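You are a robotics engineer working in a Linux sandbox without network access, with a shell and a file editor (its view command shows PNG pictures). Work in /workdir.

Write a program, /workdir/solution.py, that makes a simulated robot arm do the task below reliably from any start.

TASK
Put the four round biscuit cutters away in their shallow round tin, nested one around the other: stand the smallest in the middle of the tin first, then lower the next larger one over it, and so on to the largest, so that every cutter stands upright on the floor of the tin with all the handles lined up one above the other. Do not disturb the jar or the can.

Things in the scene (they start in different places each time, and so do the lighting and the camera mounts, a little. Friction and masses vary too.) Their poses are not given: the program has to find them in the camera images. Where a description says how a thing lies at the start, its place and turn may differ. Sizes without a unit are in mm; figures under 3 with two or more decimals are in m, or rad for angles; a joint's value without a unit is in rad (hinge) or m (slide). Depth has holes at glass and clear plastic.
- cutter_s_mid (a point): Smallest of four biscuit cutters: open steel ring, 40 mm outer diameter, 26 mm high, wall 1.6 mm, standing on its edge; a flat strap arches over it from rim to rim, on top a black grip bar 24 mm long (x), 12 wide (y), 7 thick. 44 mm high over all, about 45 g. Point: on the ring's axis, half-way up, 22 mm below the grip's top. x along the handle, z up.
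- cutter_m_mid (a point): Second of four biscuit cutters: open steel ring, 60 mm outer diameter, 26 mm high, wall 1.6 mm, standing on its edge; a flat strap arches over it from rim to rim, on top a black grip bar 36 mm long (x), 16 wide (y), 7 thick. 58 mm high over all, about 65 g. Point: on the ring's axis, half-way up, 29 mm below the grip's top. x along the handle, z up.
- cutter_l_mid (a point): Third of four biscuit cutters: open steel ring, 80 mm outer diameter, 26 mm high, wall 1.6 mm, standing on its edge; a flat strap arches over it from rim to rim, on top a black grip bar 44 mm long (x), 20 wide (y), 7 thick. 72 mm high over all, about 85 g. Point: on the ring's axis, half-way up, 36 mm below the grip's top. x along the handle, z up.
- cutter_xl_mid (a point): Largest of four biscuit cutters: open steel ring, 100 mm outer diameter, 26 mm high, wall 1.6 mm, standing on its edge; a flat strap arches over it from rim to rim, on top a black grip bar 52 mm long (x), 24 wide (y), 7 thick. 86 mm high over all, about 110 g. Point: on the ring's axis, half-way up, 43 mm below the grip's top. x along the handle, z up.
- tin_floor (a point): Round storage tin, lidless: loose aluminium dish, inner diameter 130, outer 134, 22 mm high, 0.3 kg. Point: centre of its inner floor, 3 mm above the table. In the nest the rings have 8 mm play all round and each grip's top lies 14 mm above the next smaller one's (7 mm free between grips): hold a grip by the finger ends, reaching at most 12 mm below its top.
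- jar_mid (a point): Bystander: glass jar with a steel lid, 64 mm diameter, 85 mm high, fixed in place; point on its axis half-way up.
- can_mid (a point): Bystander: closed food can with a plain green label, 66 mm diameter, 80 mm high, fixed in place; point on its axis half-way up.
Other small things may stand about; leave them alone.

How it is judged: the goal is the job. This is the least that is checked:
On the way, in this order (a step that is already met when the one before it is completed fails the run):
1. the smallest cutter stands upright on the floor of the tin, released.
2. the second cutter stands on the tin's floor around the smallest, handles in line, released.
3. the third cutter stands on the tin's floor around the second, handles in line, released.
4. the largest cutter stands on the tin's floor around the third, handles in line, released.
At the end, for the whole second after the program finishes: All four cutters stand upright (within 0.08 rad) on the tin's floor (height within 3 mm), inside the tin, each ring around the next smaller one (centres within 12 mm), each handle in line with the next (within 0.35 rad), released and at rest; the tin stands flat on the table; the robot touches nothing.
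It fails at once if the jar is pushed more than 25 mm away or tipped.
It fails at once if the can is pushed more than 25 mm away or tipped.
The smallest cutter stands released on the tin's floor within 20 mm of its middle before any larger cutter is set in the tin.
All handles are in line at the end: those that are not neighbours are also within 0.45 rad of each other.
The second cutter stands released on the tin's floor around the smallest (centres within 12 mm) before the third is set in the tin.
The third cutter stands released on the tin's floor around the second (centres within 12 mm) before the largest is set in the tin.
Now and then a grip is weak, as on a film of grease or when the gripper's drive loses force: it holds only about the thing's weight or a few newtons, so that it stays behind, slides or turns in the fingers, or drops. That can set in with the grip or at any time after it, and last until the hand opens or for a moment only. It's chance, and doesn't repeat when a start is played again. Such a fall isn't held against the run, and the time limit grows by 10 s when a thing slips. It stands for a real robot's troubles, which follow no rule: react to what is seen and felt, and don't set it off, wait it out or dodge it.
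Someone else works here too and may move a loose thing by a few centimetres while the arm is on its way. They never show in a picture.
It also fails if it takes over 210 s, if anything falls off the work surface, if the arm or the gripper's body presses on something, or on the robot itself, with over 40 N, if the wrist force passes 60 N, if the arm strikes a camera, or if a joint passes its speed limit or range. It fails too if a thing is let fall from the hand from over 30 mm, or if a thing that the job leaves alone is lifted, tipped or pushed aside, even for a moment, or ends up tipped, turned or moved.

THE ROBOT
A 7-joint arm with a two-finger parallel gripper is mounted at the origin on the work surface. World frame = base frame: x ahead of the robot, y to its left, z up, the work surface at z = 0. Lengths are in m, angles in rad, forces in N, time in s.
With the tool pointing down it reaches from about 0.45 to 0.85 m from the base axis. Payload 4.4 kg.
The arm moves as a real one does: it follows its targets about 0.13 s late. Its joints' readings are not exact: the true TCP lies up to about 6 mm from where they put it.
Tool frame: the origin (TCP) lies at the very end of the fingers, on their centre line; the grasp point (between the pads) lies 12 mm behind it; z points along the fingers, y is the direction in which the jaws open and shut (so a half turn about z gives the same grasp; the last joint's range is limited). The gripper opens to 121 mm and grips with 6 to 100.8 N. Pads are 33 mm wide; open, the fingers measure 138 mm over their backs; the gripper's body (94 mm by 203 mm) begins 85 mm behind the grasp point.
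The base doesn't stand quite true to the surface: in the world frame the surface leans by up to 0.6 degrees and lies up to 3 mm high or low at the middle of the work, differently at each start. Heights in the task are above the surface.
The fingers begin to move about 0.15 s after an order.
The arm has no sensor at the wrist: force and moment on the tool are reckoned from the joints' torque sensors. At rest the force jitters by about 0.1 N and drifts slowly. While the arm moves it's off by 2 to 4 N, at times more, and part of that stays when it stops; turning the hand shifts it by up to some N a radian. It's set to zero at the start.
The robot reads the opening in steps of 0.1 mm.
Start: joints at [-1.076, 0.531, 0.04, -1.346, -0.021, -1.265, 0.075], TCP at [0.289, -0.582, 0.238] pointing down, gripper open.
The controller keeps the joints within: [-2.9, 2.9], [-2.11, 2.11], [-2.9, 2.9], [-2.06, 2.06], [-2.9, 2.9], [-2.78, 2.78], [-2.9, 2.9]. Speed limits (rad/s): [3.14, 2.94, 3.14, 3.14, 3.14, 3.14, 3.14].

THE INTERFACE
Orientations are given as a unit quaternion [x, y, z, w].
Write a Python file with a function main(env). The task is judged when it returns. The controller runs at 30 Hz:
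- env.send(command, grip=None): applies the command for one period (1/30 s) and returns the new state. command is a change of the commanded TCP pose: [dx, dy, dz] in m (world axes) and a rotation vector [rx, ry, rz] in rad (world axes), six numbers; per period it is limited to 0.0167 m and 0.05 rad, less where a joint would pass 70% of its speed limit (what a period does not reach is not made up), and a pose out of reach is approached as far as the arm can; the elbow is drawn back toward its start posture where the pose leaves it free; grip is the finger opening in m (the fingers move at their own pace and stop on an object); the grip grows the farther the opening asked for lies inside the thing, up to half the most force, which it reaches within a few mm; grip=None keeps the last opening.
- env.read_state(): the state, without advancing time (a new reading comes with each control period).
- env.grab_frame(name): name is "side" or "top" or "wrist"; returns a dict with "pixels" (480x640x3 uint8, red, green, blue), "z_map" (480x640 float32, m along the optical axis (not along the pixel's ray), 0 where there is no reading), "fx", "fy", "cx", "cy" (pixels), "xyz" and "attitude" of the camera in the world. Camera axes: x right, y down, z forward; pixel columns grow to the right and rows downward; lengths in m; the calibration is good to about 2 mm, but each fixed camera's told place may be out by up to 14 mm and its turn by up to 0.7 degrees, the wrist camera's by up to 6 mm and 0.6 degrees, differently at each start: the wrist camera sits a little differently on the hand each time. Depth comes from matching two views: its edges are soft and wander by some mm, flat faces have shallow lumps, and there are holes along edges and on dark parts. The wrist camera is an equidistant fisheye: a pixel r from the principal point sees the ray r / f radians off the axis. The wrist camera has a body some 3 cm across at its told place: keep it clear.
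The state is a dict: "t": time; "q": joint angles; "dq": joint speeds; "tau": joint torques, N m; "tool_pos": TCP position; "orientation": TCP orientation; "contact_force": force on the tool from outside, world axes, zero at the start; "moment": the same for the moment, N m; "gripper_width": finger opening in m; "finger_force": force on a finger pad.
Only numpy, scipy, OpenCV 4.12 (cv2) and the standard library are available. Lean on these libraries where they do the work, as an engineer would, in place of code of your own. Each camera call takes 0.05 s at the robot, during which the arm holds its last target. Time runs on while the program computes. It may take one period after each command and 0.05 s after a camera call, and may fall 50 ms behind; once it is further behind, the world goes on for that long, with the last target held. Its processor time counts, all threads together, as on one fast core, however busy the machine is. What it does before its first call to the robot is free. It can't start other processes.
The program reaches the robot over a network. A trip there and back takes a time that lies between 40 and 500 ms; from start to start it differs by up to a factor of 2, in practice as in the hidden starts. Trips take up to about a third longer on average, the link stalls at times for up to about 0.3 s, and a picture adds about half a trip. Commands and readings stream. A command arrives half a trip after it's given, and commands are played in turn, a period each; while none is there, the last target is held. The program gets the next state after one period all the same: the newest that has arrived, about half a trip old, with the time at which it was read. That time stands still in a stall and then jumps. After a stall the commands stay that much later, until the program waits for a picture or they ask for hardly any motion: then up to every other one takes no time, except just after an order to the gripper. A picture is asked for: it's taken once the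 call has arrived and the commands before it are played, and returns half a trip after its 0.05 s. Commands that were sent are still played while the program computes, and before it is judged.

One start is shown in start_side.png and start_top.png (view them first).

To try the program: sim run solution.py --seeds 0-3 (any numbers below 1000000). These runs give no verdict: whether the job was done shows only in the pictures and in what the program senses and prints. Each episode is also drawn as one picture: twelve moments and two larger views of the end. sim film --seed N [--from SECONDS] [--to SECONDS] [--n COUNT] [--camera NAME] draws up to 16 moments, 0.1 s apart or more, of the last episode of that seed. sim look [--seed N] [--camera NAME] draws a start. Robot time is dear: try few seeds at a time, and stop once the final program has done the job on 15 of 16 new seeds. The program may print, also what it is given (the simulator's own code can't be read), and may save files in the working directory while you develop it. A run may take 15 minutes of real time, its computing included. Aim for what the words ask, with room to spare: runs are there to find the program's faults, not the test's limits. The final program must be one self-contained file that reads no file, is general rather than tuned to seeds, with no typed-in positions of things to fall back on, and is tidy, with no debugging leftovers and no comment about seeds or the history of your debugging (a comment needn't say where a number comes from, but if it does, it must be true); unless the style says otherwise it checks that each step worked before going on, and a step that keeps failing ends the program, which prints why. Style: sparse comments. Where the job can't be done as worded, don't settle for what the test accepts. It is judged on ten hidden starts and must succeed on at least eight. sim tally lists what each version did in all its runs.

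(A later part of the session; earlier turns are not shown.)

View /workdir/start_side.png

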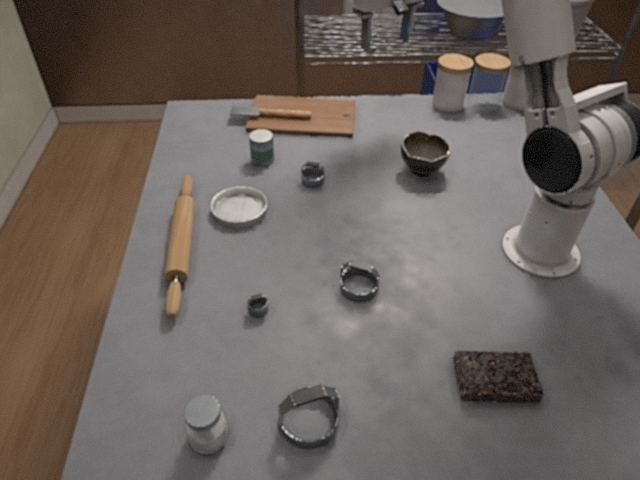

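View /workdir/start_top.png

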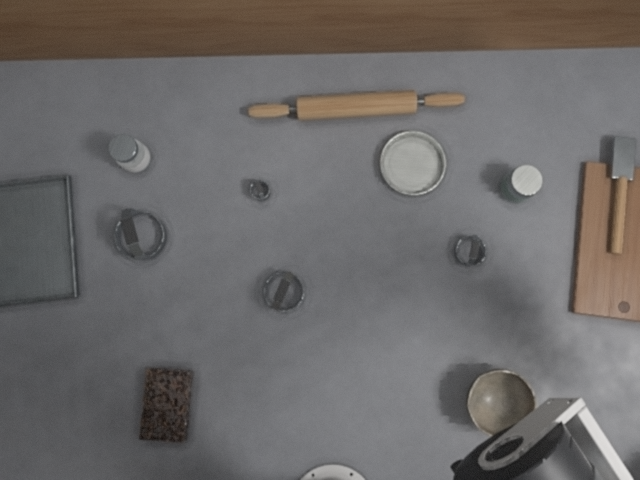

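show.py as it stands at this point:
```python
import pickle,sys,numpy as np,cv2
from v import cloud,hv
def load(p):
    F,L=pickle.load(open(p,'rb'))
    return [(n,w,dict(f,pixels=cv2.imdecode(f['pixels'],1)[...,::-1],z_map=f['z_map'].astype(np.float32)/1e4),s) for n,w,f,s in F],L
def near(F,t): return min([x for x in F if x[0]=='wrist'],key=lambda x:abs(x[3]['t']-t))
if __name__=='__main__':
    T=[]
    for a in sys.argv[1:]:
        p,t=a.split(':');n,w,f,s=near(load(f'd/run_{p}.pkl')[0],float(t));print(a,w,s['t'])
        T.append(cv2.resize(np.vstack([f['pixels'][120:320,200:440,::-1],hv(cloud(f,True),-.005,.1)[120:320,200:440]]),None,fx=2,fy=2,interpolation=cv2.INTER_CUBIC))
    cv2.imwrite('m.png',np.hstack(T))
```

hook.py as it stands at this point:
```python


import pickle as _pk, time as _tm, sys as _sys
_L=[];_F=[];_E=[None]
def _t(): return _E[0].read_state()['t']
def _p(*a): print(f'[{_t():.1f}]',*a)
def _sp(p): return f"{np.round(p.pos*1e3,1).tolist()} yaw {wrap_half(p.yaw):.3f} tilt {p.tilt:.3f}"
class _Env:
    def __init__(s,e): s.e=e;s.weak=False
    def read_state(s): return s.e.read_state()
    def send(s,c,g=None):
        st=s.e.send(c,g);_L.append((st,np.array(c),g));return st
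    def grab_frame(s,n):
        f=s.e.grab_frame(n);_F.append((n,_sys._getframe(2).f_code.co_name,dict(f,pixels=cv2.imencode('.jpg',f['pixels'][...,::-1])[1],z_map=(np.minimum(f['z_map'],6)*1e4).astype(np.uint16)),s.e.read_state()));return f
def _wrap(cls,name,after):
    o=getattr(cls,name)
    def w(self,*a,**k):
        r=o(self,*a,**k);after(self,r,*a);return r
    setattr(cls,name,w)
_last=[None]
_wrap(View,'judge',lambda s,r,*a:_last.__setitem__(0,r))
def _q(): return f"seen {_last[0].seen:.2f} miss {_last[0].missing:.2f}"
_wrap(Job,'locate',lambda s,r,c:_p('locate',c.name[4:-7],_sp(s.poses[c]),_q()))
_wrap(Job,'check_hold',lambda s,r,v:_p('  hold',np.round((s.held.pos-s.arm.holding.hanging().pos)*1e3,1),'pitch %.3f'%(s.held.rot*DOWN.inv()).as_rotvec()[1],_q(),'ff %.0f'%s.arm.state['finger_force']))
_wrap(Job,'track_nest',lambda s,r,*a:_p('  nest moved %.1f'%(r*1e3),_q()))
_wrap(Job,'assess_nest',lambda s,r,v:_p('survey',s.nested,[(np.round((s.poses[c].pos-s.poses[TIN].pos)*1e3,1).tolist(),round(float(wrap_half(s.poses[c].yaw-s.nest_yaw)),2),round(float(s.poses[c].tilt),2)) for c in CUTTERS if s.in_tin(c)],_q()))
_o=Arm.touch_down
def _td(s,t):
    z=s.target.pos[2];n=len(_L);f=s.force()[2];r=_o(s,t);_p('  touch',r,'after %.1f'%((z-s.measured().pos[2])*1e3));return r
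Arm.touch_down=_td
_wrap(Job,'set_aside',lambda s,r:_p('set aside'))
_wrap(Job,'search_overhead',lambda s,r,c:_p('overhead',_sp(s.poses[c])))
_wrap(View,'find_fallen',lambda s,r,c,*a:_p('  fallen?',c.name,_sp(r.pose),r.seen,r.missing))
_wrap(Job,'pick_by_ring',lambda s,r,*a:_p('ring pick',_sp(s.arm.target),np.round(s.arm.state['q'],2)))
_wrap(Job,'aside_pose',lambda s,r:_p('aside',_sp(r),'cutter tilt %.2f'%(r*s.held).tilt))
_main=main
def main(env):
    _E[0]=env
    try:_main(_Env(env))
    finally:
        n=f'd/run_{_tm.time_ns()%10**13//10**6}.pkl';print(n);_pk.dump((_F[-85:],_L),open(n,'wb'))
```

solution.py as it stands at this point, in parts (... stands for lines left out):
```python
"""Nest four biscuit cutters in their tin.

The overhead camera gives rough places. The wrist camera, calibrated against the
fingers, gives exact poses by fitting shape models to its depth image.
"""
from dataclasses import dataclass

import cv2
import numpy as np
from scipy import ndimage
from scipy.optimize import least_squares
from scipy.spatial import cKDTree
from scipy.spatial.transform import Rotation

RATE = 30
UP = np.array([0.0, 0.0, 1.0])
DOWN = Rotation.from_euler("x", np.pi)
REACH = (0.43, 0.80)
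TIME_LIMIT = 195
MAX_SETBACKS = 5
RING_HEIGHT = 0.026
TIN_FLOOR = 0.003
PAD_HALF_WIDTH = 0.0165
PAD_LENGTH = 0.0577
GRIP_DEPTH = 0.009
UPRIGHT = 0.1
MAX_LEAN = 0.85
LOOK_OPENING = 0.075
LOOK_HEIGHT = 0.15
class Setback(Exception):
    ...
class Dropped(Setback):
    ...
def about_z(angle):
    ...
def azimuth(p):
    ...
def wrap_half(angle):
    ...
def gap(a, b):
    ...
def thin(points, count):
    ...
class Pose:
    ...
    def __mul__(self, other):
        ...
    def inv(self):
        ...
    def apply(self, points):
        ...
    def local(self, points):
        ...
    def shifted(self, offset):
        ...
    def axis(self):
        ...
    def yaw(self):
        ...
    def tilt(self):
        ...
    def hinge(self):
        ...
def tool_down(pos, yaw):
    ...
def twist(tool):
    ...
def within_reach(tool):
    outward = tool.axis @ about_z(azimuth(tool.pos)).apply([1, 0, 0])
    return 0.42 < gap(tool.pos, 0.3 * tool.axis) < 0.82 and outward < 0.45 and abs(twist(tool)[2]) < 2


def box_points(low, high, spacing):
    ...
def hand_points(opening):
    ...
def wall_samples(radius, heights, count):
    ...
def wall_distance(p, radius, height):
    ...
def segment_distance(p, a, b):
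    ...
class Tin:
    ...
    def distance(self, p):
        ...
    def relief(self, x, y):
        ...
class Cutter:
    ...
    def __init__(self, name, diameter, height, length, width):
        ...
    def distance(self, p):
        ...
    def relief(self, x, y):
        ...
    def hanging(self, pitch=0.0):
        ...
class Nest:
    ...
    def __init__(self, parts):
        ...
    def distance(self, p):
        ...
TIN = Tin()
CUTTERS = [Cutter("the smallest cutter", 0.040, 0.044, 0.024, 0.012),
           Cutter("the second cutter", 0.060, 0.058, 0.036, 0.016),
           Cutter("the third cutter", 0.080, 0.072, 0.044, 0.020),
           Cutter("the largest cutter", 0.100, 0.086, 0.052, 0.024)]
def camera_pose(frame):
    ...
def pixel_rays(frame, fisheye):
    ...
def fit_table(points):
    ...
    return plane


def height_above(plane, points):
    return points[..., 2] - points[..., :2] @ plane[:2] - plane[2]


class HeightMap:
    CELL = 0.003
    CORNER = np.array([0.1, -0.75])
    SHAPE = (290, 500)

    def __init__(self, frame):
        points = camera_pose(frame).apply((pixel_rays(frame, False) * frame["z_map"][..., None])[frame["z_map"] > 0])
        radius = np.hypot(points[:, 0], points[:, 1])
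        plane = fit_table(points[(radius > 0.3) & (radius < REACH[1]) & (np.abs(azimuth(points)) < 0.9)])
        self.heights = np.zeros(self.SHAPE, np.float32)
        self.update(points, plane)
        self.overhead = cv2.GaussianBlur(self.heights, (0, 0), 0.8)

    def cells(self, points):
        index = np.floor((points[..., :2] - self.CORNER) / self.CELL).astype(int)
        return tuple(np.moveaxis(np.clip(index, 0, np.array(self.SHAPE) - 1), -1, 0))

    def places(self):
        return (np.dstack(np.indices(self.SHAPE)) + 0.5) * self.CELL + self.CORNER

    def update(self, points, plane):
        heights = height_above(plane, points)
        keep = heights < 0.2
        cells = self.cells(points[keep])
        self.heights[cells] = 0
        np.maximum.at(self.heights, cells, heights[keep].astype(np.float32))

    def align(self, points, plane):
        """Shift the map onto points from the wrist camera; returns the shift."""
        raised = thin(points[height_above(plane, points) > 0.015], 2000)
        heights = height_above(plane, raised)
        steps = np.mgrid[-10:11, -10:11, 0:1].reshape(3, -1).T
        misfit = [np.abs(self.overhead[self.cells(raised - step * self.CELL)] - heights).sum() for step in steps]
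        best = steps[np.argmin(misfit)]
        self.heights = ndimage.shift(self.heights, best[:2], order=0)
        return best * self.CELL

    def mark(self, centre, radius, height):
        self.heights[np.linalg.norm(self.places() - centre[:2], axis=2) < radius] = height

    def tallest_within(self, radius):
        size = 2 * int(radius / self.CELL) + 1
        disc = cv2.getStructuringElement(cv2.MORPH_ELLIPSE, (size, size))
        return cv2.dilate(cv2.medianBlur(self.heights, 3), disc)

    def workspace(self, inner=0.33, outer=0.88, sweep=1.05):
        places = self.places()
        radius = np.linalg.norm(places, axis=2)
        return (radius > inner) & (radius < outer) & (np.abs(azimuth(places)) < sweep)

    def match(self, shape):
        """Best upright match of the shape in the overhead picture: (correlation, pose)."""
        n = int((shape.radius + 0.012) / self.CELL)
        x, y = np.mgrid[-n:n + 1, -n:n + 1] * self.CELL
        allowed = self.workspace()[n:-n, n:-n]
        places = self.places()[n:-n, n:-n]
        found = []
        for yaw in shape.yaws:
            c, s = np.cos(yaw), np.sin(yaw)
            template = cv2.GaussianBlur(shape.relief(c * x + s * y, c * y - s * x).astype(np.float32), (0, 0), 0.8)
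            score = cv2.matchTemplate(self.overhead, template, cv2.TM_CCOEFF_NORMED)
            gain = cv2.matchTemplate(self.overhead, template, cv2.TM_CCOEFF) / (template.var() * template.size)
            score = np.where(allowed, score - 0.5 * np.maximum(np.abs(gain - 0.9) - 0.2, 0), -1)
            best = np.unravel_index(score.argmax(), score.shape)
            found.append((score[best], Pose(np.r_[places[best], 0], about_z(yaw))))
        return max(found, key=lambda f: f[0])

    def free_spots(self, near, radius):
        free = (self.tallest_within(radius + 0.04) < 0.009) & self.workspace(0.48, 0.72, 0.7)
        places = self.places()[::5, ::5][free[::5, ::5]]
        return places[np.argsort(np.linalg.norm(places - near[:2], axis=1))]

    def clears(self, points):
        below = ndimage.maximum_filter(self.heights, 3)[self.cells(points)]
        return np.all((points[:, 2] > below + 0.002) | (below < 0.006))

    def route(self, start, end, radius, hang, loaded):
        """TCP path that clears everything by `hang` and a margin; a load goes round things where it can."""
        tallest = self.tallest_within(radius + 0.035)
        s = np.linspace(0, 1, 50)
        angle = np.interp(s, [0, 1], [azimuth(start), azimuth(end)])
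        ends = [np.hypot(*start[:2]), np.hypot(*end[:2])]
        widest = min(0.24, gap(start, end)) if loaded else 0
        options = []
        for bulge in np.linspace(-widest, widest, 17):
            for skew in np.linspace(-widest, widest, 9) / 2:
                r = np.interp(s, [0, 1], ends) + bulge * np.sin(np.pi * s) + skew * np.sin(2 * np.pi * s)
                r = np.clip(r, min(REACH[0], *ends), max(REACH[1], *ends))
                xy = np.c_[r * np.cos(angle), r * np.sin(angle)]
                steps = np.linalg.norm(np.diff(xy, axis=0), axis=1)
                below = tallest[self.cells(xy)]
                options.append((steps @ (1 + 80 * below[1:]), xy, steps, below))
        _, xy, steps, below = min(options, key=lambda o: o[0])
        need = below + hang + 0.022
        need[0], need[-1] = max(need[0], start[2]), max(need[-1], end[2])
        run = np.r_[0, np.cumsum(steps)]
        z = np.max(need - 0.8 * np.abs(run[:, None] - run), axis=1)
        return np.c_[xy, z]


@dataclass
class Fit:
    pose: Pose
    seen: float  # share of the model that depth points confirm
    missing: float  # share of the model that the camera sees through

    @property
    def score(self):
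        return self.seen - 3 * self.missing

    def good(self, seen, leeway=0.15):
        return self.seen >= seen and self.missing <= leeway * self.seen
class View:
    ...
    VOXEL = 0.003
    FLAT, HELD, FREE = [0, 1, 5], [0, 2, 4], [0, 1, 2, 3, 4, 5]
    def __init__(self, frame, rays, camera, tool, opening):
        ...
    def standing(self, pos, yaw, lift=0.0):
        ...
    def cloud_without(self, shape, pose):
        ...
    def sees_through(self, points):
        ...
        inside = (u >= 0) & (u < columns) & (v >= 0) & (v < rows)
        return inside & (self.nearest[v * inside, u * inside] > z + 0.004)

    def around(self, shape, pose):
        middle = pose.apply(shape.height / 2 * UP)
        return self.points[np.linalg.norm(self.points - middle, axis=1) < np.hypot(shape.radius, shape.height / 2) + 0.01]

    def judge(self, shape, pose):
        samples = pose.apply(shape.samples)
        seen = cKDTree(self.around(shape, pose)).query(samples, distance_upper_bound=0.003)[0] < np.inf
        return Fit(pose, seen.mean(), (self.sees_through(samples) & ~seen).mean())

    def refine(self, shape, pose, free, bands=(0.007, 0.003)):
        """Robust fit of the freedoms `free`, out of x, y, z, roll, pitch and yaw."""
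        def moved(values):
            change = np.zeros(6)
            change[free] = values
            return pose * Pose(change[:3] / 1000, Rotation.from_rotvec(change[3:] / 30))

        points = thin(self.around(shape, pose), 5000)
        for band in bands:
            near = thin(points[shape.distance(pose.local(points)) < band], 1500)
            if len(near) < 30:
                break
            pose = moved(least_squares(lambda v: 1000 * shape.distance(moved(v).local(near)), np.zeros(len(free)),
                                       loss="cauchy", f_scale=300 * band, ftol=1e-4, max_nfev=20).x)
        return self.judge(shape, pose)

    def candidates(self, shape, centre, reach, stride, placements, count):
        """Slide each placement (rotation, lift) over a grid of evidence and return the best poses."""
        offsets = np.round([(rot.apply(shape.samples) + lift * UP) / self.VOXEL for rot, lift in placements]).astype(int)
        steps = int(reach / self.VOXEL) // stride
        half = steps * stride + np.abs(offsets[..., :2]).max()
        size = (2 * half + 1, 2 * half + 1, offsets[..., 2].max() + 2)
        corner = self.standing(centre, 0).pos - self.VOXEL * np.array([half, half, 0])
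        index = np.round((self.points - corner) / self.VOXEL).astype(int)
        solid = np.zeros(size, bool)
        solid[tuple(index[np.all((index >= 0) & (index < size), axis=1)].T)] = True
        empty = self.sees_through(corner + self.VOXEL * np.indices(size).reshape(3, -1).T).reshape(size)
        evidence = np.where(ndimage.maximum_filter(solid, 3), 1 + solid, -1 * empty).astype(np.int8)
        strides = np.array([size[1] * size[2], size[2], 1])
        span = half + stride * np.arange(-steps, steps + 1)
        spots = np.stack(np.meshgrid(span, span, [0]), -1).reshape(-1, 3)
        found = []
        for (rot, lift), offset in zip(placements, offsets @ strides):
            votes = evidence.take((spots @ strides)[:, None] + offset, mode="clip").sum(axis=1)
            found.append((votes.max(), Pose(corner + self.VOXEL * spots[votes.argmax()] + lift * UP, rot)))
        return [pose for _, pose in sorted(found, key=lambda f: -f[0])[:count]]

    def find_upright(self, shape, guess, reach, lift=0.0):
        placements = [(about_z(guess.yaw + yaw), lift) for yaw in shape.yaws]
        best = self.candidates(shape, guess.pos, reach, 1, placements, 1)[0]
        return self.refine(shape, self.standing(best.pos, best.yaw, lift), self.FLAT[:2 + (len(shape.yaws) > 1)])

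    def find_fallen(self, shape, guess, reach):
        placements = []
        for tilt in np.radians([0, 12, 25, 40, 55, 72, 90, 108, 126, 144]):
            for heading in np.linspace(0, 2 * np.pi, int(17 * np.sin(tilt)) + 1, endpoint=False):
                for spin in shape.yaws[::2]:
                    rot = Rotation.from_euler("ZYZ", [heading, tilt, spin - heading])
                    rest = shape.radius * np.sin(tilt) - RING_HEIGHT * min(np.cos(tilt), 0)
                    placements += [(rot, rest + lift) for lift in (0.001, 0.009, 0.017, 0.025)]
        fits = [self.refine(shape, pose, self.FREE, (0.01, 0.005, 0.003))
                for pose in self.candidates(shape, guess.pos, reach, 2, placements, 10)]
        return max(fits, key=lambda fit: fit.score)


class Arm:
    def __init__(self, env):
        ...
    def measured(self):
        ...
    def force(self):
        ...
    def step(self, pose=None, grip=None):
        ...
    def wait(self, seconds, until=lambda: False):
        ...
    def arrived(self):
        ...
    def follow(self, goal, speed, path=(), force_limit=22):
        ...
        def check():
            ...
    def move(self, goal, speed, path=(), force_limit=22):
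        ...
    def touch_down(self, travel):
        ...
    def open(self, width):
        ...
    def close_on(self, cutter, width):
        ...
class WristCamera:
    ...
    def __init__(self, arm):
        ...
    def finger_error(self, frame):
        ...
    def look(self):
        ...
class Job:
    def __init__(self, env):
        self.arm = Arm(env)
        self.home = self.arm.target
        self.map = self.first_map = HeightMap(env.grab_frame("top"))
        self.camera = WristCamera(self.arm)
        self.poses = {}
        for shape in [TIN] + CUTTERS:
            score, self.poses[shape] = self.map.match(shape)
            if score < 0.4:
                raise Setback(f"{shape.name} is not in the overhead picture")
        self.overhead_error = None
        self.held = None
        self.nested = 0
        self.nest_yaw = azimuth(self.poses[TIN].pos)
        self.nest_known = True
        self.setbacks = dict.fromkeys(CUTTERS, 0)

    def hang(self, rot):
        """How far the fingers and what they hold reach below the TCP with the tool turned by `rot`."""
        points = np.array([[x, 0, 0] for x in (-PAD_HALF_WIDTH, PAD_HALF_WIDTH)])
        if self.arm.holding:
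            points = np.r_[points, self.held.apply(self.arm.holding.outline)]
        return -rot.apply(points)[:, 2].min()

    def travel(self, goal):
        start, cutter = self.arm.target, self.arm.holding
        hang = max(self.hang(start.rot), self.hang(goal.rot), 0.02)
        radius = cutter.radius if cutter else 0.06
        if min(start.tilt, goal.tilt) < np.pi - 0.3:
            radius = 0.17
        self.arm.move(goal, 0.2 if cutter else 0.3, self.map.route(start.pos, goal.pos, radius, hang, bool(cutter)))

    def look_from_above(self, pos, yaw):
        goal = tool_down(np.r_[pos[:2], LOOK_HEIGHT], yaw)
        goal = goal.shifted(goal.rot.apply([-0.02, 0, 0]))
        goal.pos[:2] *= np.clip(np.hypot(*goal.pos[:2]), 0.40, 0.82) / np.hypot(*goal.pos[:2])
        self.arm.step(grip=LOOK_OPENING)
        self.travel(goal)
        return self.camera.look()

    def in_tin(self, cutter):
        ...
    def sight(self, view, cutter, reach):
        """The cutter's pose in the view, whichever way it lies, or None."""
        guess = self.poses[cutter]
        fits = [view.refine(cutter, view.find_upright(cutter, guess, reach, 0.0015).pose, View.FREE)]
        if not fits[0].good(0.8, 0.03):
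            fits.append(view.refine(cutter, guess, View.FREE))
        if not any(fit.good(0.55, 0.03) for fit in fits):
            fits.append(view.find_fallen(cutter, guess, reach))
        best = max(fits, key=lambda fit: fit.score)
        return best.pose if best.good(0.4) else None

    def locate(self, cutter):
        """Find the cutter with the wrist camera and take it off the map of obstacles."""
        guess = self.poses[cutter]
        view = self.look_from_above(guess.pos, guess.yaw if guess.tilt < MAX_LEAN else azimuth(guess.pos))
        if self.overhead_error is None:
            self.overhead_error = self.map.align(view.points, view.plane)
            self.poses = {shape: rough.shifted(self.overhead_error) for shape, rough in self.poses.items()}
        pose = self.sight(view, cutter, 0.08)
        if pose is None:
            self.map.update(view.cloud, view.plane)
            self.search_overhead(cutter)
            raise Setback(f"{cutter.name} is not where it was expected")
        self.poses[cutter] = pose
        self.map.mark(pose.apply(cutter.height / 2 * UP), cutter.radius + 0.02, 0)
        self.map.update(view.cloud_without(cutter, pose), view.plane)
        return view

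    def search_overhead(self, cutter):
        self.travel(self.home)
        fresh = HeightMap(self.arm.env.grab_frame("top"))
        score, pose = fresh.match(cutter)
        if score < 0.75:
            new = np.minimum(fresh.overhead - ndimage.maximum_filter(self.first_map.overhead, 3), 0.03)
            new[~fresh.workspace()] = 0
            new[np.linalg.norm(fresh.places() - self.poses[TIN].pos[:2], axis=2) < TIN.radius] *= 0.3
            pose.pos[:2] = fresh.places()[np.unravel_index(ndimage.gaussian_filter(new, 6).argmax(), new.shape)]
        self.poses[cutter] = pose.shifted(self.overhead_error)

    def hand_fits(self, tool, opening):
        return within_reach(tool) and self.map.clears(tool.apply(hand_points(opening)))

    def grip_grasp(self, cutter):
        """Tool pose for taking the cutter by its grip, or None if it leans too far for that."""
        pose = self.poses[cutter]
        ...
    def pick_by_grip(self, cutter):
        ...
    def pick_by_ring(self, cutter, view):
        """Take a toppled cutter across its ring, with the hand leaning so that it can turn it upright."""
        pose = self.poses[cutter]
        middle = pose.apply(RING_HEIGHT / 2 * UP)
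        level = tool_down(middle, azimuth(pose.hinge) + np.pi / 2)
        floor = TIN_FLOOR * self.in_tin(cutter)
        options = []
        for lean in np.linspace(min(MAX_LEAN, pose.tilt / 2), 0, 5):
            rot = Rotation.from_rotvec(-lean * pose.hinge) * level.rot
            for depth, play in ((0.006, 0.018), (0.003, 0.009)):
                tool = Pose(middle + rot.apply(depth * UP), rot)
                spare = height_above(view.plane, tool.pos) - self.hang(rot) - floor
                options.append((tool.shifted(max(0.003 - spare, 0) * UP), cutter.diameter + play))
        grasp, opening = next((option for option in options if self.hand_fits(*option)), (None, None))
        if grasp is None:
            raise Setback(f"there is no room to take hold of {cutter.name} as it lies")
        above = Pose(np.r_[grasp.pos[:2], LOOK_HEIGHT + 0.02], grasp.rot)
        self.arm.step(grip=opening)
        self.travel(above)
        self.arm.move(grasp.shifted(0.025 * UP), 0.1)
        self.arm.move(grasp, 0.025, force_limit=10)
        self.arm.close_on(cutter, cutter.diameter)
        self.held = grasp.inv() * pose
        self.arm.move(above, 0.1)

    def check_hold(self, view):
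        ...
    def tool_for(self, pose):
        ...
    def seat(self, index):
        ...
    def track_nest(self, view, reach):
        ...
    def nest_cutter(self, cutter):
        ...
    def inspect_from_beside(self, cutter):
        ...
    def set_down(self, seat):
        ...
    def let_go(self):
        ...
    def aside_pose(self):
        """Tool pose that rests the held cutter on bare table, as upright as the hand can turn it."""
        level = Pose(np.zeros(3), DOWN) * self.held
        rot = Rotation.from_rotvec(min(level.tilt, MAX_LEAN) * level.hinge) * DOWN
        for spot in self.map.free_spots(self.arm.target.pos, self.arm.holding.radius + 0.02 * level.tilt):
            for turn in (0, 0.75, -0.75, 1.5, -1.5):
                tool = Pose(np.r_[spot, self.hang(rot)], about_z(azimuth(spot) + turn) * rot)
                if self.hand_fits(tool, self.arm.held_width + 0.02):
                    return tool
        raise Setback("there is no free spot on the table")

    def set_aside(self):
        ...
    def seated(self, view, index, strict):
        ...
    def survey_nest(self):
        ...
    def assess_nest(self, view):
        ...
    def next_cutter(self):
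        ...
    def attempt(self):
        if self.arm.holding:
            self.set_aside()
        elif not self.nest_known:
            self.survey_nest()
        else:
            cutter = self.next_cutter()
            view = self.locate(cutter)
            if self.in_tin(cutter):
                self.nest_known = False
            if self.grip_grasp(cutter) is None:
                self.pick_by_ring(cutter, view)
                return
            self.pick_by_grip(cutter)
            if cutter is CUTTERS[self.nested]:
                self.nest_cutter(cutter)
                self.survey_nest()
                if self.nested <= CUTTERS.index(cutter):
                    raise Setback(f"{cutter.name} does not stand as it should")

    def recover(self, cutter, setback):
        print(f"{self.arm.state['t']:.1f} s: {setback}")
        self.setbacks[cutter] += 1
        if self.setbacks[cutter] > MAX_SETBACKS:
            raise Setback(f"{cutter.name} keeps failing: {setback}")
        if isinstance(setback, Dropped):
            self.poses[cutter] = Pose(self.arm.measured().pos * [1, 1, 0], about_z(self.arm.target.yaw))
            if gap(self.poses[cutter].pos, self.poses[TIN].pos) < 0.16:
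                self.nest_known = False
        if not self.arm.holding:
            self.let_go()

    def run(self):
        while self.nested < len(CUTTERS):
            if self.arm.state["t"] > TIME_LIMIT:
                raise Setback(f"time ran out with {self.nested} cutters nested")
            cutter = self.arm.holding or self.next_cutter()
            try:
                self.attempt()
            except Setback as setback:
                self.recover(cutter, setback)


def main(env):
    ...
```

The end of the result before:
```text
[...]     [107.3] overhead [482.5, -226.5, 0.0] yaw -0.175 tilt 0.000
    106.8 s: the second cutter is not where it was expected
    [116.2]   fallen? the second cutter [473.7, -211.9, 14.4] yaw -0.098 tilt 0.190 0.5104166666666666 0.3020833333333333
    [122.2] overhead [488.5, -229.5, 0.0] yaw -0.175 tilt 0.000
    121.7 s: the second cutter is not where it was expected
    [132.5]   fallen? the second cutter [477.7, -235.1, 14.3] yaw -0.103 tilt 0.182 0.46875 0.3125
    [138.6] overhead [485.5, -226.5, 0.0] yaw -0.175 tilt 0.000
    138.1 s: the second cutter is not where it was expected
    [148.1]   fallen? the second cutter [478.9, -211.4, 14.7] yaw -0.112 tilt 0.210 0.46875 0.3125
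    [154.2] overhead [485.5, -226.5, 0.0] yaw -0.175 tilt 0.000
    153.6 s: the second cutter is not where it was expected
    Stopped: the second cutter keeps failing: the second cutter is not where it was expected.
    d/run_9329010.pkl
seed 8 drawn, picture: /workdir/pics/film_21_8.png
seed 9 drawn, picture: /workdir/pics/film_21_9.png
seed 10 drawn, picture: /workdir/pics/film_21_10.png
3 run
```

```bash
cd /workdir; cat > show2.py <<'E'
from show import *
T=[]
for a in sys.argv[1:]:
    p,t=a.split(':');n,w,f,s=near(load(f'd/run_{p}.pkl')[0],float(t));print(a,w,s['t'])
    T.append(np.vstack([f['pixels'][:320,80:560,::-1],hv(cloud(f,True),-.005,.1)[:320,80:560]]))
while len(T)%4:T.append(T[0]*0)
cv2.imwrite('m.png',np.vstack([np.hstack(T[i:i+4]) for i in range(0,len(T),4)]))
E
python3 show2.py 9066571:18 9066571:21.7 9508558:17 9508558:19.5 9508558:93 9508558:96 9329010:81 9329010:84
```

View /workdir/m.png

View /workdir/pics/film_21_10.png

```text
9066571:18 look_from_above 19.225
9066571:21.7 look_from_above 21.6583
9508558:17 look_from_above 17.6583
9508558:19.5 look_from_above 20.2417
9508558:93 look_from_above 93.9083
9508558:96 look_from_above 96.4417
9329010:81 look_from_above 81.9583
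9329010:84 look_from_above 84.6167
```

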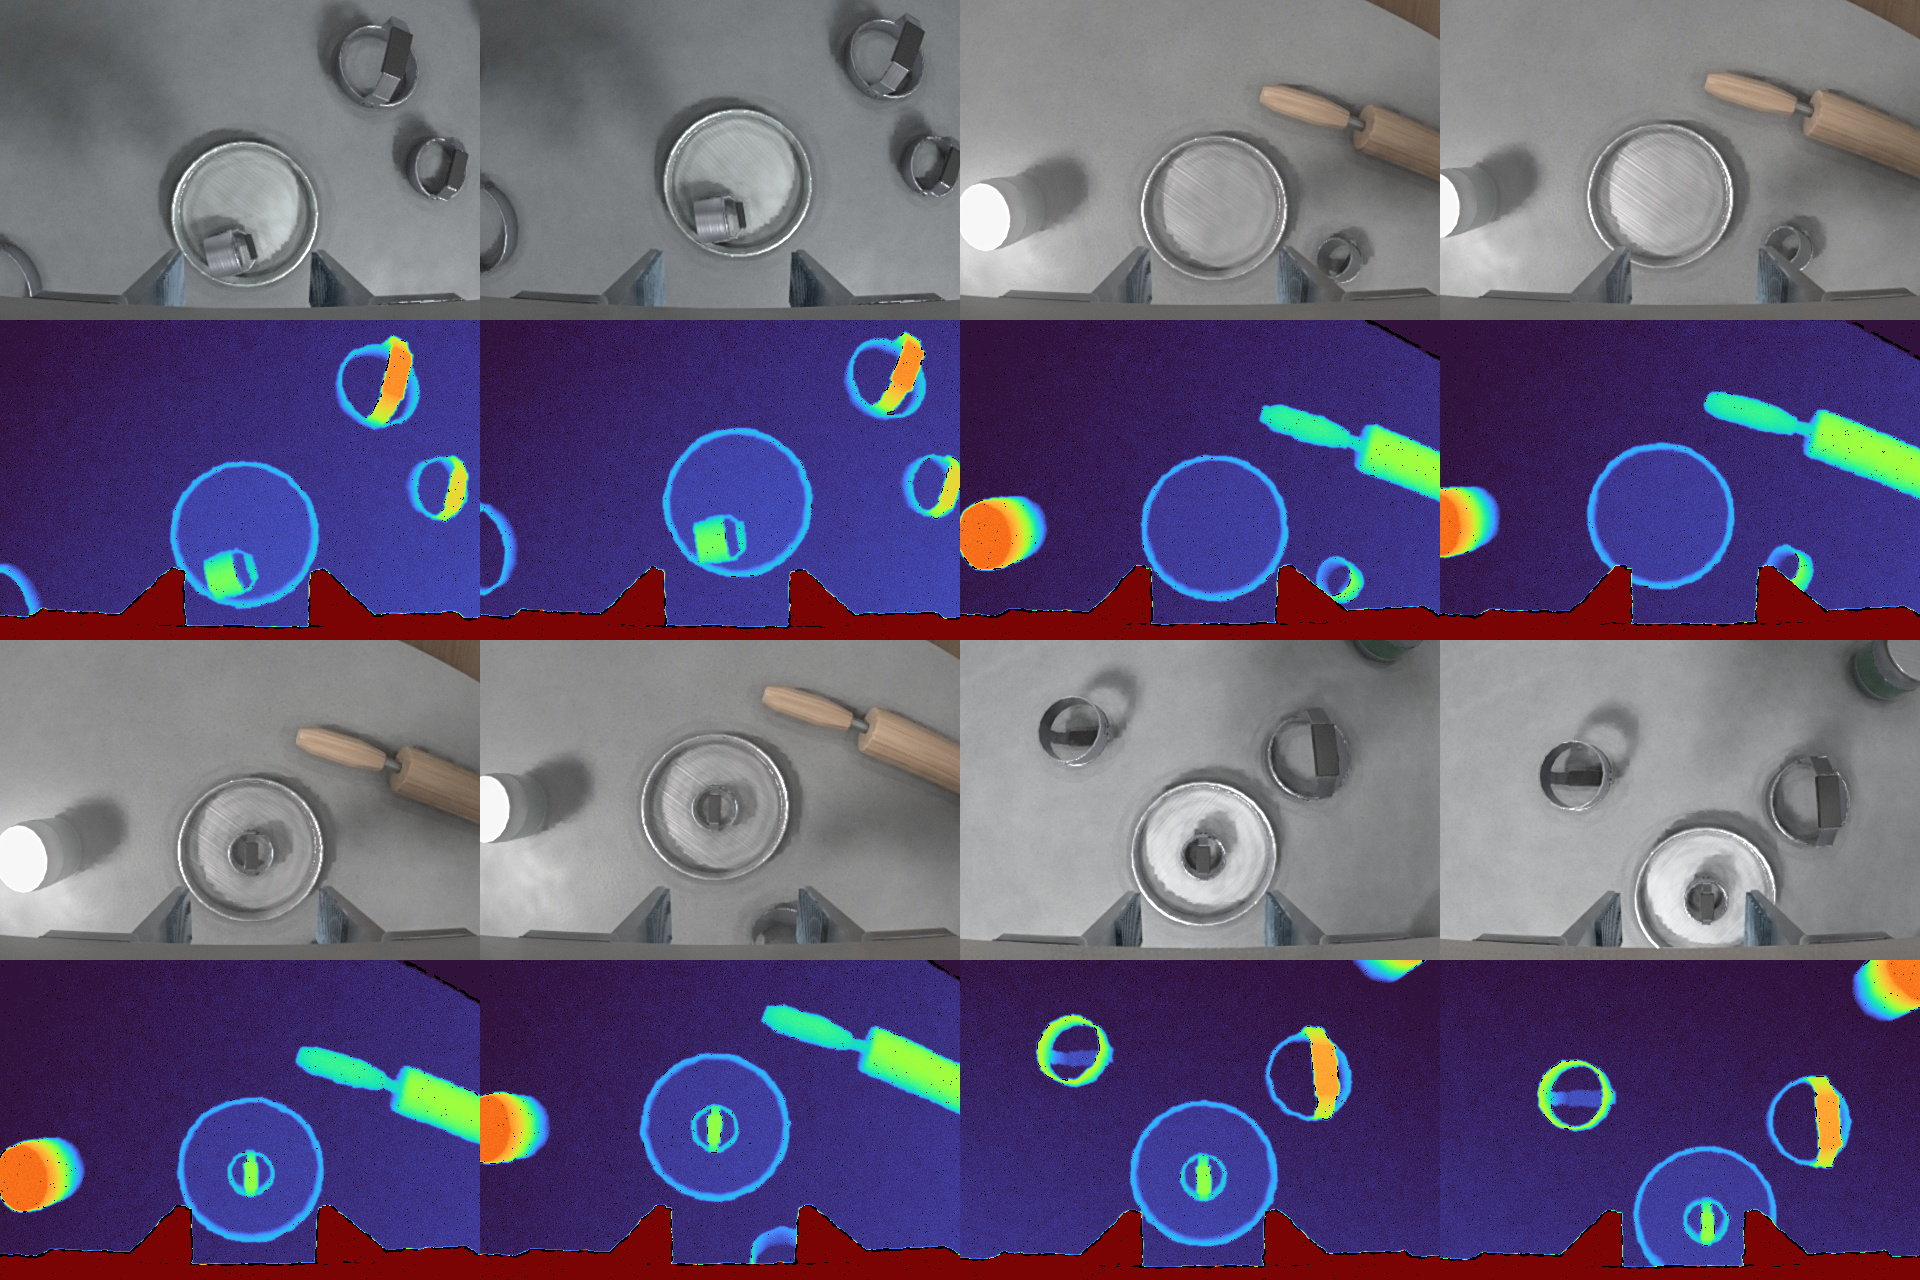

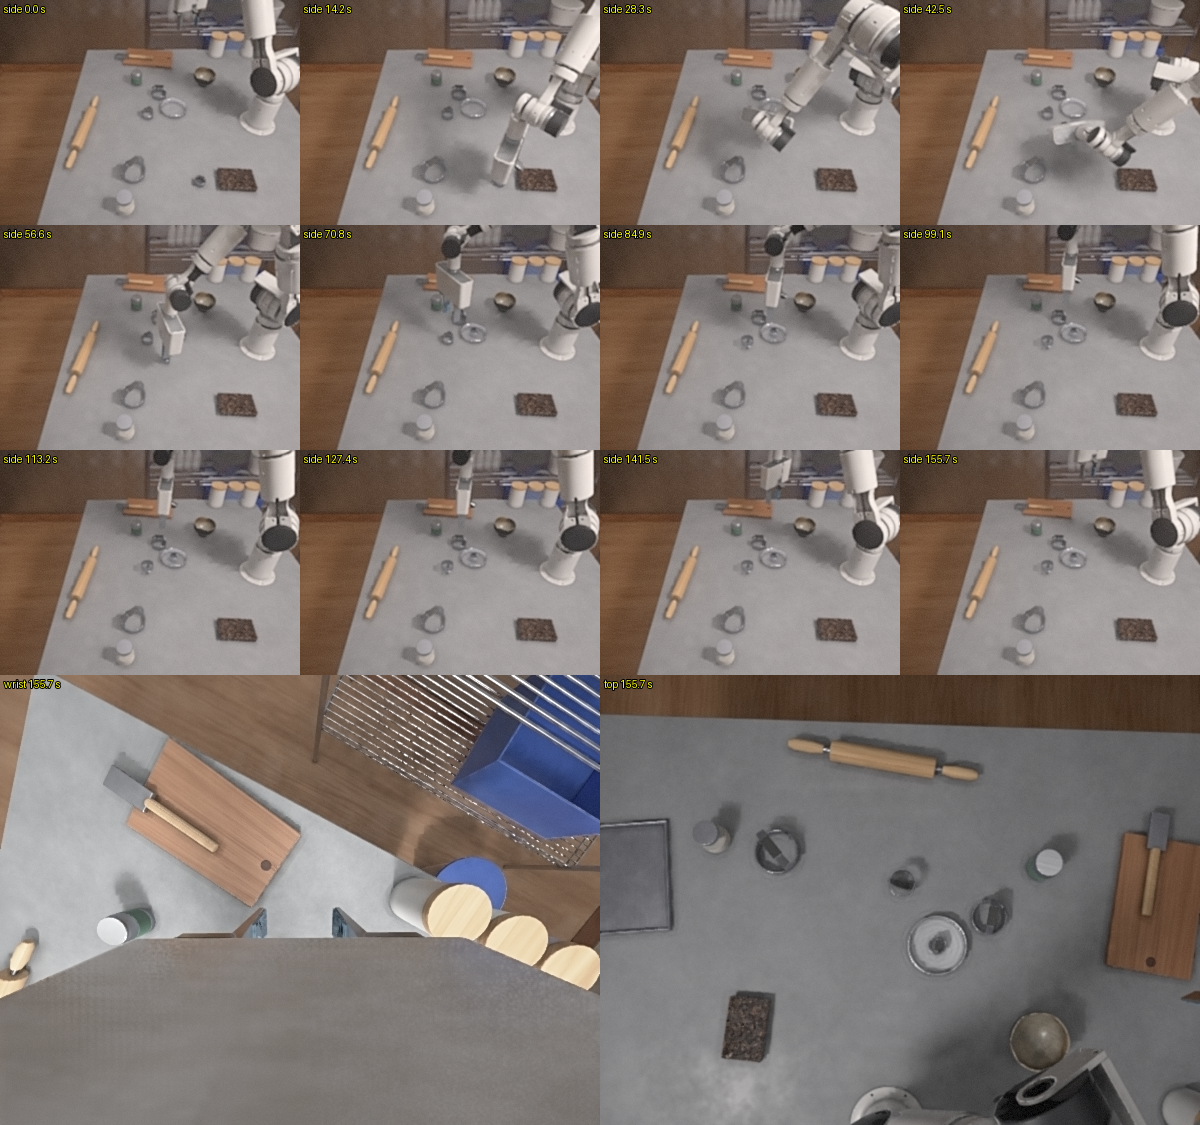

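```bash
cd /workdir; python3 - <<'E'
s=open('solution.py').read()
def rep(a,b):
    global s
    assert s.count(a)==1,a
    s=s.replace(a,b)
def between(a,b,new):
    global s
    i=s.index(a);j=s.index(b,i);s=s[:i]+new+s[j:]
rep("0.42 < gap(tool.pos","0.39 < gap(tool.pos")
between("class HeightMap:","    def cells",'''def overhead_cloud(env):
    frame = env.grab_frame("top")
    points = camera_pose(frame).apply((pixel_rays(frame, False) * frame["z_map"][..., None])[frame["z_map"] > 0])
    radius = np.hypot(points[:, 0], points[:, 1])
    return points, fit_table(points[(radius > 0.3) & (radius < REACH[1]) & (np.abs(azimuth(points)) < 0.9)])


class HeightMap:
    CELL = 0.003
    CORNER = np.array([0.1, -0.75])
    SHAPE = (290, 500)

    def __init__(self, points, plane):
        self.heights = np.zeros(self.SHAPE, np.float32)
        self.update(points, plane)
        self.overhead = cv2.GaussianBlur(self.heights, (0, 0), 0.8)

''')
rep('''    def free_spots(''','''    def newcomer(self, points, plane, near, reach):
        """Where the points show something that is not on the map, or None."""
        new = HeightMap(points, plane).heights > self.tallest_within(0.012) + 0.012
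        distance = np.linalg.norm(self.places() - near[:2], axis=2)
        share = ndimage.gaussian_filter(1.0 * (new & self.workspace(sweep=1.2)), 6) * np.exp(-(distance / reach) ** 2)
        best = np.unravel_index(share.argmax(), self.SHAPE)
        return np.r_[self.places()[best], 0] if share[best] > 0.08 else None

    def free_spots(''')
between("    missing: float","    def good",'''    missing: float  # share of the model that the camera sees through
    explained: int  # depth points that lie on the model

    @property
    def score(self):
        return self.explained * (1 - 4 * self.missing)

''')
between("    def judge(","    def refine",'''    def judge(self, shape, pose):
        samples, points = pose.apply(shape.samples), self.around(shape, pose)
        seen = cKDTree(points).query(samples, distance_upper_bound=0.003)[0] < np.inf
        return Fit(pose, seen.mean(), (self.sees_through(samples) & ~seen).mean(),
                   np.sum(shape.distance(pose.local(points)) < 0.0012))

''')
rep('''    def candidates(self, shape, centre, reach, stride, placements, count):
        """Slide each placement (rotation, lift) over a grid of evidence and return the best poses."""''',
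'''    def candidates(self, shape, centre, reach, stride, placements):
        """Slide each placement (rotation, lift) over a grid of evidence; returns poses, the best first."""''')
rep("key=lambda f: -f[0])[:count]]","key=lambda f: -f[0])]")
rep("reach, 1, placements, 1)[0]","reach, 1, placements)[0]")
between("    def find_fallen","class Arm",'''    def find_fallen(self, cutter, guess, reach):
        tilts = np.radians([0, 14, 28, 46, 68, 90, 108, 126, 150, 180])
        placements = []
        for tilt in tilts:
            for heading in np.linspace(0, 2 * np.pi, int(17 * np.sin(tilt)) + 1, endpoint=False):
                for spin in cutter.yaws[::2]:
                    rot = Rotation.from_euler("ZYZ", [heading, tilt, spin - heading])
                    rest = -rot.apply(cutter.outline)[:, 2].min()
                    placements += [(rot, rest + lift) for lift in ((0.002, 0.01, 0.018, 0.026) if tilt < 1.3 else (0.002,))]
        poses = self.candidates(cutter, guess.pos, reach, 2, placements)
        starts = [pose for tilt in tilts for pose in [p for p in poses if abs(p.tilt - tilt) < 0.01][:2]]
        rough = sorted((self.refine(cutter, pose, self.FREE, (0.007,)) for pose in starts), key=lambda fit: -fit.score)
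        return max((self.refine(cutter, fit.pose, self.FREE) for fit in rough[:4]), key=lambda fit: fit.score)


''')
rep('self.map = self.first_map = HeightMap(env.grab_frame("top"))','self.map = HeightMap(*overhead_cloud(env))')
rep("        self.held = None\n","        self.held = None\n        self.lost = None\n")
rep('''    def hang(self, rot):
        """How far the fingers and what they hold reach below the TCP with the tool turned by `rot`."""
        points = np.array([[x, 0, 0] for x in (-PAD_HALF_WIDTH, PAD_HALF_WIDTH)])
''','''    def hang(self, rot, opening):
        """How far the fingers and what they hold reach below the TCP with the tool turned by `rot`."""
        points = np.array([[x * PAD_HALF_WIDTH, y * (opening / 2 + 0.009), 0] for x in (-1, 1) for y in (-1, 1)])
''')
rep("max(self.hang(start.rot), self.hang(goal.rot), 0.02)","max(self.hang(start.rot, LOOK_OPENING), self.hang(goal.rot, LOOK_OPENING), 0.02)")
rep('''    def look_from_above(self, pos, yaw):
        goal = tool_down(np.r_[pos[:2], LOOK_HEIGHT], yaw)''','''    def look_from_above(self, pos, yaw, height=LOOK_HEIGHT):
        goal = tool_down(np.r_[pos[:2], height], yaw)''')
between("        fits = [view.refine(cutter, view.find_upright","    def locate",'''        fit = view.refine(cutter, view.find_upright(cutter, guess, reach, 0.0015).pose, View.FREE)
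        if not (fit.good(0.75, 0.03) and fit.pose.tilt < UPRIGHT):
            fit = max(fit, view.refine(cutter, guess, View.FREE), view.find_fallen(cutter, guess, min(reach, 0.06)),
                      key=lambda f: f.score)
        return fit.pose if fit.good(0.4) else None

''')
rep('''        view = self.look_from_above(guess.pos, guess.yaw if guess.tilt < MAX_LEAN else azimuth(guess.pos))
''','''        view = self.look_from_above(guess.apply(cutter.height / 3 * UP),
                                    guess.yaw if guess.tilt < MAX_LEAN else azimuth(guess.pos))
''')
rep('''            self.map.update(view.cloud, view.plane)
            self.search_overhead(cutter)
''','''            self.lost = cutter
''')
between("    def search_overhead","    def hand_fits",'''    def find_lost(self, cutter):
        """Look for something new near where the cutter last was and, failing that, on the whole table."""
        last = self.poses[cutter].pos
        view = self.look_from_above(last * 0.95, azimuth(last), 0.27)
        place = self.map.newcomer(view.cloud, view.plane, last, 0.25)
        if place is None and self.sight(view, cutter, 0.08) is None:
            self.travel(self.home)
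            points, plane = overhead_cloud(self.arm.env)
            points += self.overhead_error
            score, upright = HeightMap(points, plane).match(cutter)
            place = upright.pos if score > 0.85 else self.map.newcomer(points, plane, last, 0.6)
            if place is None:
                raise Setback(f"{cutter.name} is nowhere to be seen")
        if place is not None:
            self.poses[cutter] = Pose(place, about_z(azimuth(place)))
        self.locate(cutter)
        self.map.mark(self.poses[cutter].pos, cutter.radius, cutter.height)
        self.lost = None
        if min(gap(p, self.poses[TIN].pos) for p in (last, self.poses[cutter].pos)) < 0.16:
            self.nest_known = False

''')
between("        options = []\n        for lean","        grasp, opening = next",'''        options = []
        for lean, roll, (depth, play) in product(np.linspace(min(MAX_LEAN, pose.tilt / 2), 0, 5), (0, 0.3, -0.3),
                                                 ((0.006, 0.018), (0.003, 0.009))):
            rot = Rotation.from_rotvec(roll * pose.axis) * Rotation.from_rotvec(-lean * pose.hinge) * level.rot
            tool, opening = Pose(middle + rot.apply(depth * UP), rot), cutter.diameter + play
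            short = floor + 0.003 + self.hang(rot, opening) - height_above(view.plane, tool.pos)
            if short < depth:
                options.append((tool.shifted(max(short, 0) * UP), opening))
''')
rep("from dataclasses import dataclass\n","from dataclasses import dataclass\nfrom itertools import product\n")
between("        for spot in self.map.free_spots","        raise Setback(\"there is no free",'''        opening = self.arm.held_width + 0.02
        # Should the cutter fall over again, it is easier to take when it has fallen across the arm's direction.
        turns = (1.5, -1.5) if level.tilt > MAX_LEAN else (0, 1.5, -1.5)
        for spot, turn in product(self.map.free_spots(self.arm.target.pos, self.arm.holding.radius + 0.02 * level.tilt), turns):
            tool = Pose(np.r_[spot, self.hang(rot, opening)], about_z(azimuth(spot) + turn) * rot)
            if self.hand_fits(tool, opening):
                return tool
''')
rep('''        elif not self.nest_known:''','''        elif self.lost:
            self.find_lost(self.lost)
        elif not self.nest_known:''')
rep('''            if gap(self.poses[cutter].pos, self.poses[TIN].pos) < 0.16:
                self.nest_known = False
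''','''            self.lost = cutter
''')
rep("self.arm.holding or self.next_cutter()","self.arm.holding or self.lost or self.next_cutter()")
rep("self.workspace(0.48, 0.72, 0.7)","self.workspace(0.5, 0.72, 0.7)")
open('solution.py','w').write(s)
h=open('hook.py').read()
h=h.replace("'search_overhead',lambda s,r,c:_p('overhead'","'find_lost',lambda s,r,c:_p('found'")
open('hook.py','w').write(h)
E
cat > t8.py <<'E'
from show import *
from solution import *
import time
def view(p,t):
    F,L=load(f'd/run_{p}.pkl');W=[x for x in F if x[0]=='wrist']
    class E:
        x=W[0]
        def read_state(s):return s.x[3]
        def grab_frame(s,n):return s.x[2]
        def send(s,*a):return s.x[3]
    e=E();cam=WristCamera(Arm(e));e.x=near(F,t);return cam.look()
if __name__=='__main__':
  for p,t,k,g in[(9066571,19,0,(.43,-.02)),(9066571,21.7,0,(.43,-.02)),(9508558,17.6,0,(.67,.08)),(9329010,82,1,(.58,-.02)),(9329010,84.6,1,(.58,-.02)),(8790414,45,1,(.64,.19)),(8790414,62,1,(.64,.19)),(8715283,29,0,(.41,-.1)),(8693806,26,0,(.55,.05)),(9508558,141,1,(.51,.07))]:
    v=view(p,t);t0=time.process_time();f=v.find_fallen(CUTTERS[k],Pose(np.r_[g,0],about_z(0)),.06)
    print(p,t,np.round(f.pose.pos*1e3),round(f.pose.tilt,2),round(f.seen,2),round(f.missing,2),f.explained,round(time.process_time()-t0,1))
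E
python3 t8.py
```

```text
9066571 19 [420.   1.  22.] 1.55 0.79 0.0 1201 5.3
9066571 21.7 [433. -19.  -2.] 0.34 0.75 0.04 492 5.3
9508558 17.6 [671.  81.  29.] 2.23 0.47 0.0 736 4.3
9329010 82 [549. -20.  59.] 3.12 0.66 0.0 1548 4.6
9329010 84.6 [549. -21.  64.] 3.12 0.88 0.0 1324 3.9
8790414 45 [645. 187.  30.] 1.57 0.76 0.0 2230 5.2
8790414 62 [643. 191.  30.] 1.59 0.58 0.0 2158 4.8
8715283 29 [ 412. -102.   35.] 2.23 0.81 0.0 1553 4.1
8693806 26 [547.  55.  30.] 2.25 0.73 0.0 1485 5.2
9508558 141 [474.  58.  39.] 2.0 0.56 0.17 456 4.7
```

```bash
cd /workdir; cat > t9.py <<'E'
from t8 import *
import cProfile,pstats
v=view(9066571,21.7)
o=View.refine
def r(s,c,p,*a):
    f=o(s,c,p,*a);print(np.round(p.pos*1e3),round(p.tilt,2),'->',np.round(f.pose.pos*1e3),round(f.pose.tilt,2),round(f.seen,2),round(f.missing,2),f.explained);return f
View.refine=r
cProfile.run("v.find_fallen(CUTTERS[0],Pose(np.r_[.43,-.02,0],about_z(0)),.06)",'p');pstats.Stats('p').sort_stats('cumtime').print_stats(14)
E
python3 t9.py | cut -c1-150
```

```text
[424. -14.   1.] 0.0 -> [429. -16.  -3.] 0.2 0.75 0.04 447
[424. -14.   1.] 0.0 -> [431. -17.  -2.] 0.33 0.76 0.08 424
[412. -20.   6.] 0.24 -> [407. -21.   3.] 0.6 0.59 0.14 344
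[418. -14.   6.] 0.24 -> [409.  -9.   5.] 0.72 0.68 0.17 335
[412.  -8.  10.] 0.49 -> [413.  -1.   7.] 0.8 0.5 0.28 289
[412. -26.  10.] 0.49 -> [408. -29.   8.] 0.85 0.74 0.07 392
[406. -38.  15.] 0.8 -> [406. -33.   7.] 0.72 0.55 0.26 387
[406. -38.  15.] 0.8 -> [406. -34.   8.] 0.74 0.6 0.22 370
[442. -38.  19.] 1.19 -> [438. -33.  11.] 0.99 0.65 0.16 413
[442. -38.  19.] 1.19 -> [437. -33.  10.] 0.94 0.59 0.21 392
[442. -20.  21.] 1.57 -> [440. -22.  23.] 1.65 0.73 0.1 516
[442. -20.  21.] 1.57 -> [440. -22.  23.] 1.64 0.7 0.16 524
[436. -32.  28.] 1.88 -> [429. -32.  24.] 1.7 0.61 0.2 966
[430. -38.  28.] 1.88 -> [428. -33.  25.] 1.72 0.57 0.23 953
[406. -20.  34.] 2.2 -> [405. -23.  33.] 2.1 0.55 0.07 414
[430. -32.  34.] 2.2 -> [428. -32.  26.] 1.78 0.65 0.2 853
[424. -26.  42.] 2.62 -> [427. -30.  37.] 2.34 0.67 0.06 414
[424.  -8.  42.] 2.62 -> [423.  -7.  30.] 2.26 0.39 0.08 336
[424. -20.  45.] 3.14 -> [424. -25.  38.] 2.72 0.38 0.11 366
[424. -26.  45.] 3.14 -> [424. -26.  36.] 2.79 0.29 0.04 375
[429. -16.  -3.] 0.2 -> [433. -19.  -2.] 0.34 0.75 0.04 492
[424. -26.  36.] 2.79 -> [423. -26.  36.] 2.75 0.28 0.05 375
[427. -30.  37.] 2.34 -> [428. -31.  25.] 1.72 0.6 0.19 982
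[440. -22.  23.] 1.65 -> [439. -25.  24.] 1.69 0.68 0.16 585
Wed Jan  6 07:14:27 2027    p

         655452 function calls (654456 primitive calls) in 6.233 seconds

   Ordered by: cumulative time
   List reduced from 306 to 14 due to restriction <14>

   ncalls  tottime  percall  cumtime  percall filename:lineno(function)
        1    0.000    0.000    6.233    6.233 {built-in method builtins.exec}
        1    0.005    0.005    6.233    6.233 <string>:1(<module>)
        1    0.112    0.112    6.227    6.227 /workdir/solution.py:458(find_fallen)
       24    0.001    0.000    4.840    0.202 /workdir/t9.py:5(r)
       24    0.005    0.000    4.812    0.200 /workdir/solution.py:416(refine)
        2    0.001    0.001    3.793    1.896 {built-in method builtins.sorted}
       21    0.000    0.000    3.791    0.181 /workdir/solution.py:469(<genexpr>)
     2677    0.044    0.000    3.427    0.001 /workdir/solution.py:428(<lambda>)
```

```bash
cd /workdir; python3 - <<'E'
s=open('solution.py').read()
def between(a,b,new):
    global s
    i=s.index(a);j=s.index(b,i);s=s[:i]+new+s[j:]
between("    def find_fallen","class Arm",'''    def find_fallen(self, cutter, guess, reach):
        placements = []
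        for tilt in np.radians([0, 14, 28, 46, 68, 90, 108, 126, 150, 180]):
            for heading in np.linspace(0, 2 * np.pi, int(20 * np.sin(tilt)) + 1, endpoint=False):
                for spin in cutter.yaws[::2]:
                    rot = Rotation.from_euler("ZYZ", [heading, tilt, spin - heading])
                    rest = -rot.apply(cutter.outline)[:, 2].min()
                    propped = (0.002, 0.01, 0.018, 0.026) if tilt < MAX_LEAN else (0.002,)
                    placements += [(rot, rest + lift) for lift in propped]
        points = thin(self.points[np.linalg.norm((self.points - guess.pos)[:, :2], axis=1) < reach + cutter.radius], 800)

        def promise(pose):
            near = np.maximum(1 - cutter.distance(pose.local(points)) / 0.004, 0).sum()
            return near * (1 - 1.5 * self.sees_through(pose.apply(cutter.samples)).mean())

        starts = sorted(self.candidates(cutter, guess.pos, reach, 2, placements)[:800], key=promise)[-10:]
        best = max((self.refine(cutter, pose, self.FREE, (0.006,)) for pose in starts), key=lambda fit: fit.score)
        return self.refine(cutter, best.pose, self.FREE)


''')
open('solution.py','w').write(s)
E
OPENBLAS_NUM_THREADS=1 python3 t8.py
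```

```text
9066571 19 [420.   1.  22.] 1.55 0.79 0.0 1204 2.8
9066571 21.7 [420.   1.  22.] 1.55 0.77 0.0 1220 2.7
9508558 17.6 [671.  81.  29.] 2.23 0.49 0.01 735 2.9
9329010 82 [549. -20.  59.] 3.12 0.66 0.0 1544 2.4
9329010 84.6 [549. -21.  64.] 3.12 0.88 0.0 1320 2.7
8790414 45 [645. 187.  30.] 1.57 0.76 0.0 2227 2.6
8790414 62 [643. 191.  30.] 1.59 0.59 0.0 2155 1.8
8715283 29 [ 412. -102.   35.] 2.23 0.81 0.0 1554 1.8
8693806 26 [547.  55.  30.] 2.25 0.73 0.0 1475 1.7
9508558 141 [515.  70.  38.] 2.13 0.45 0.0 1449 2.0
```

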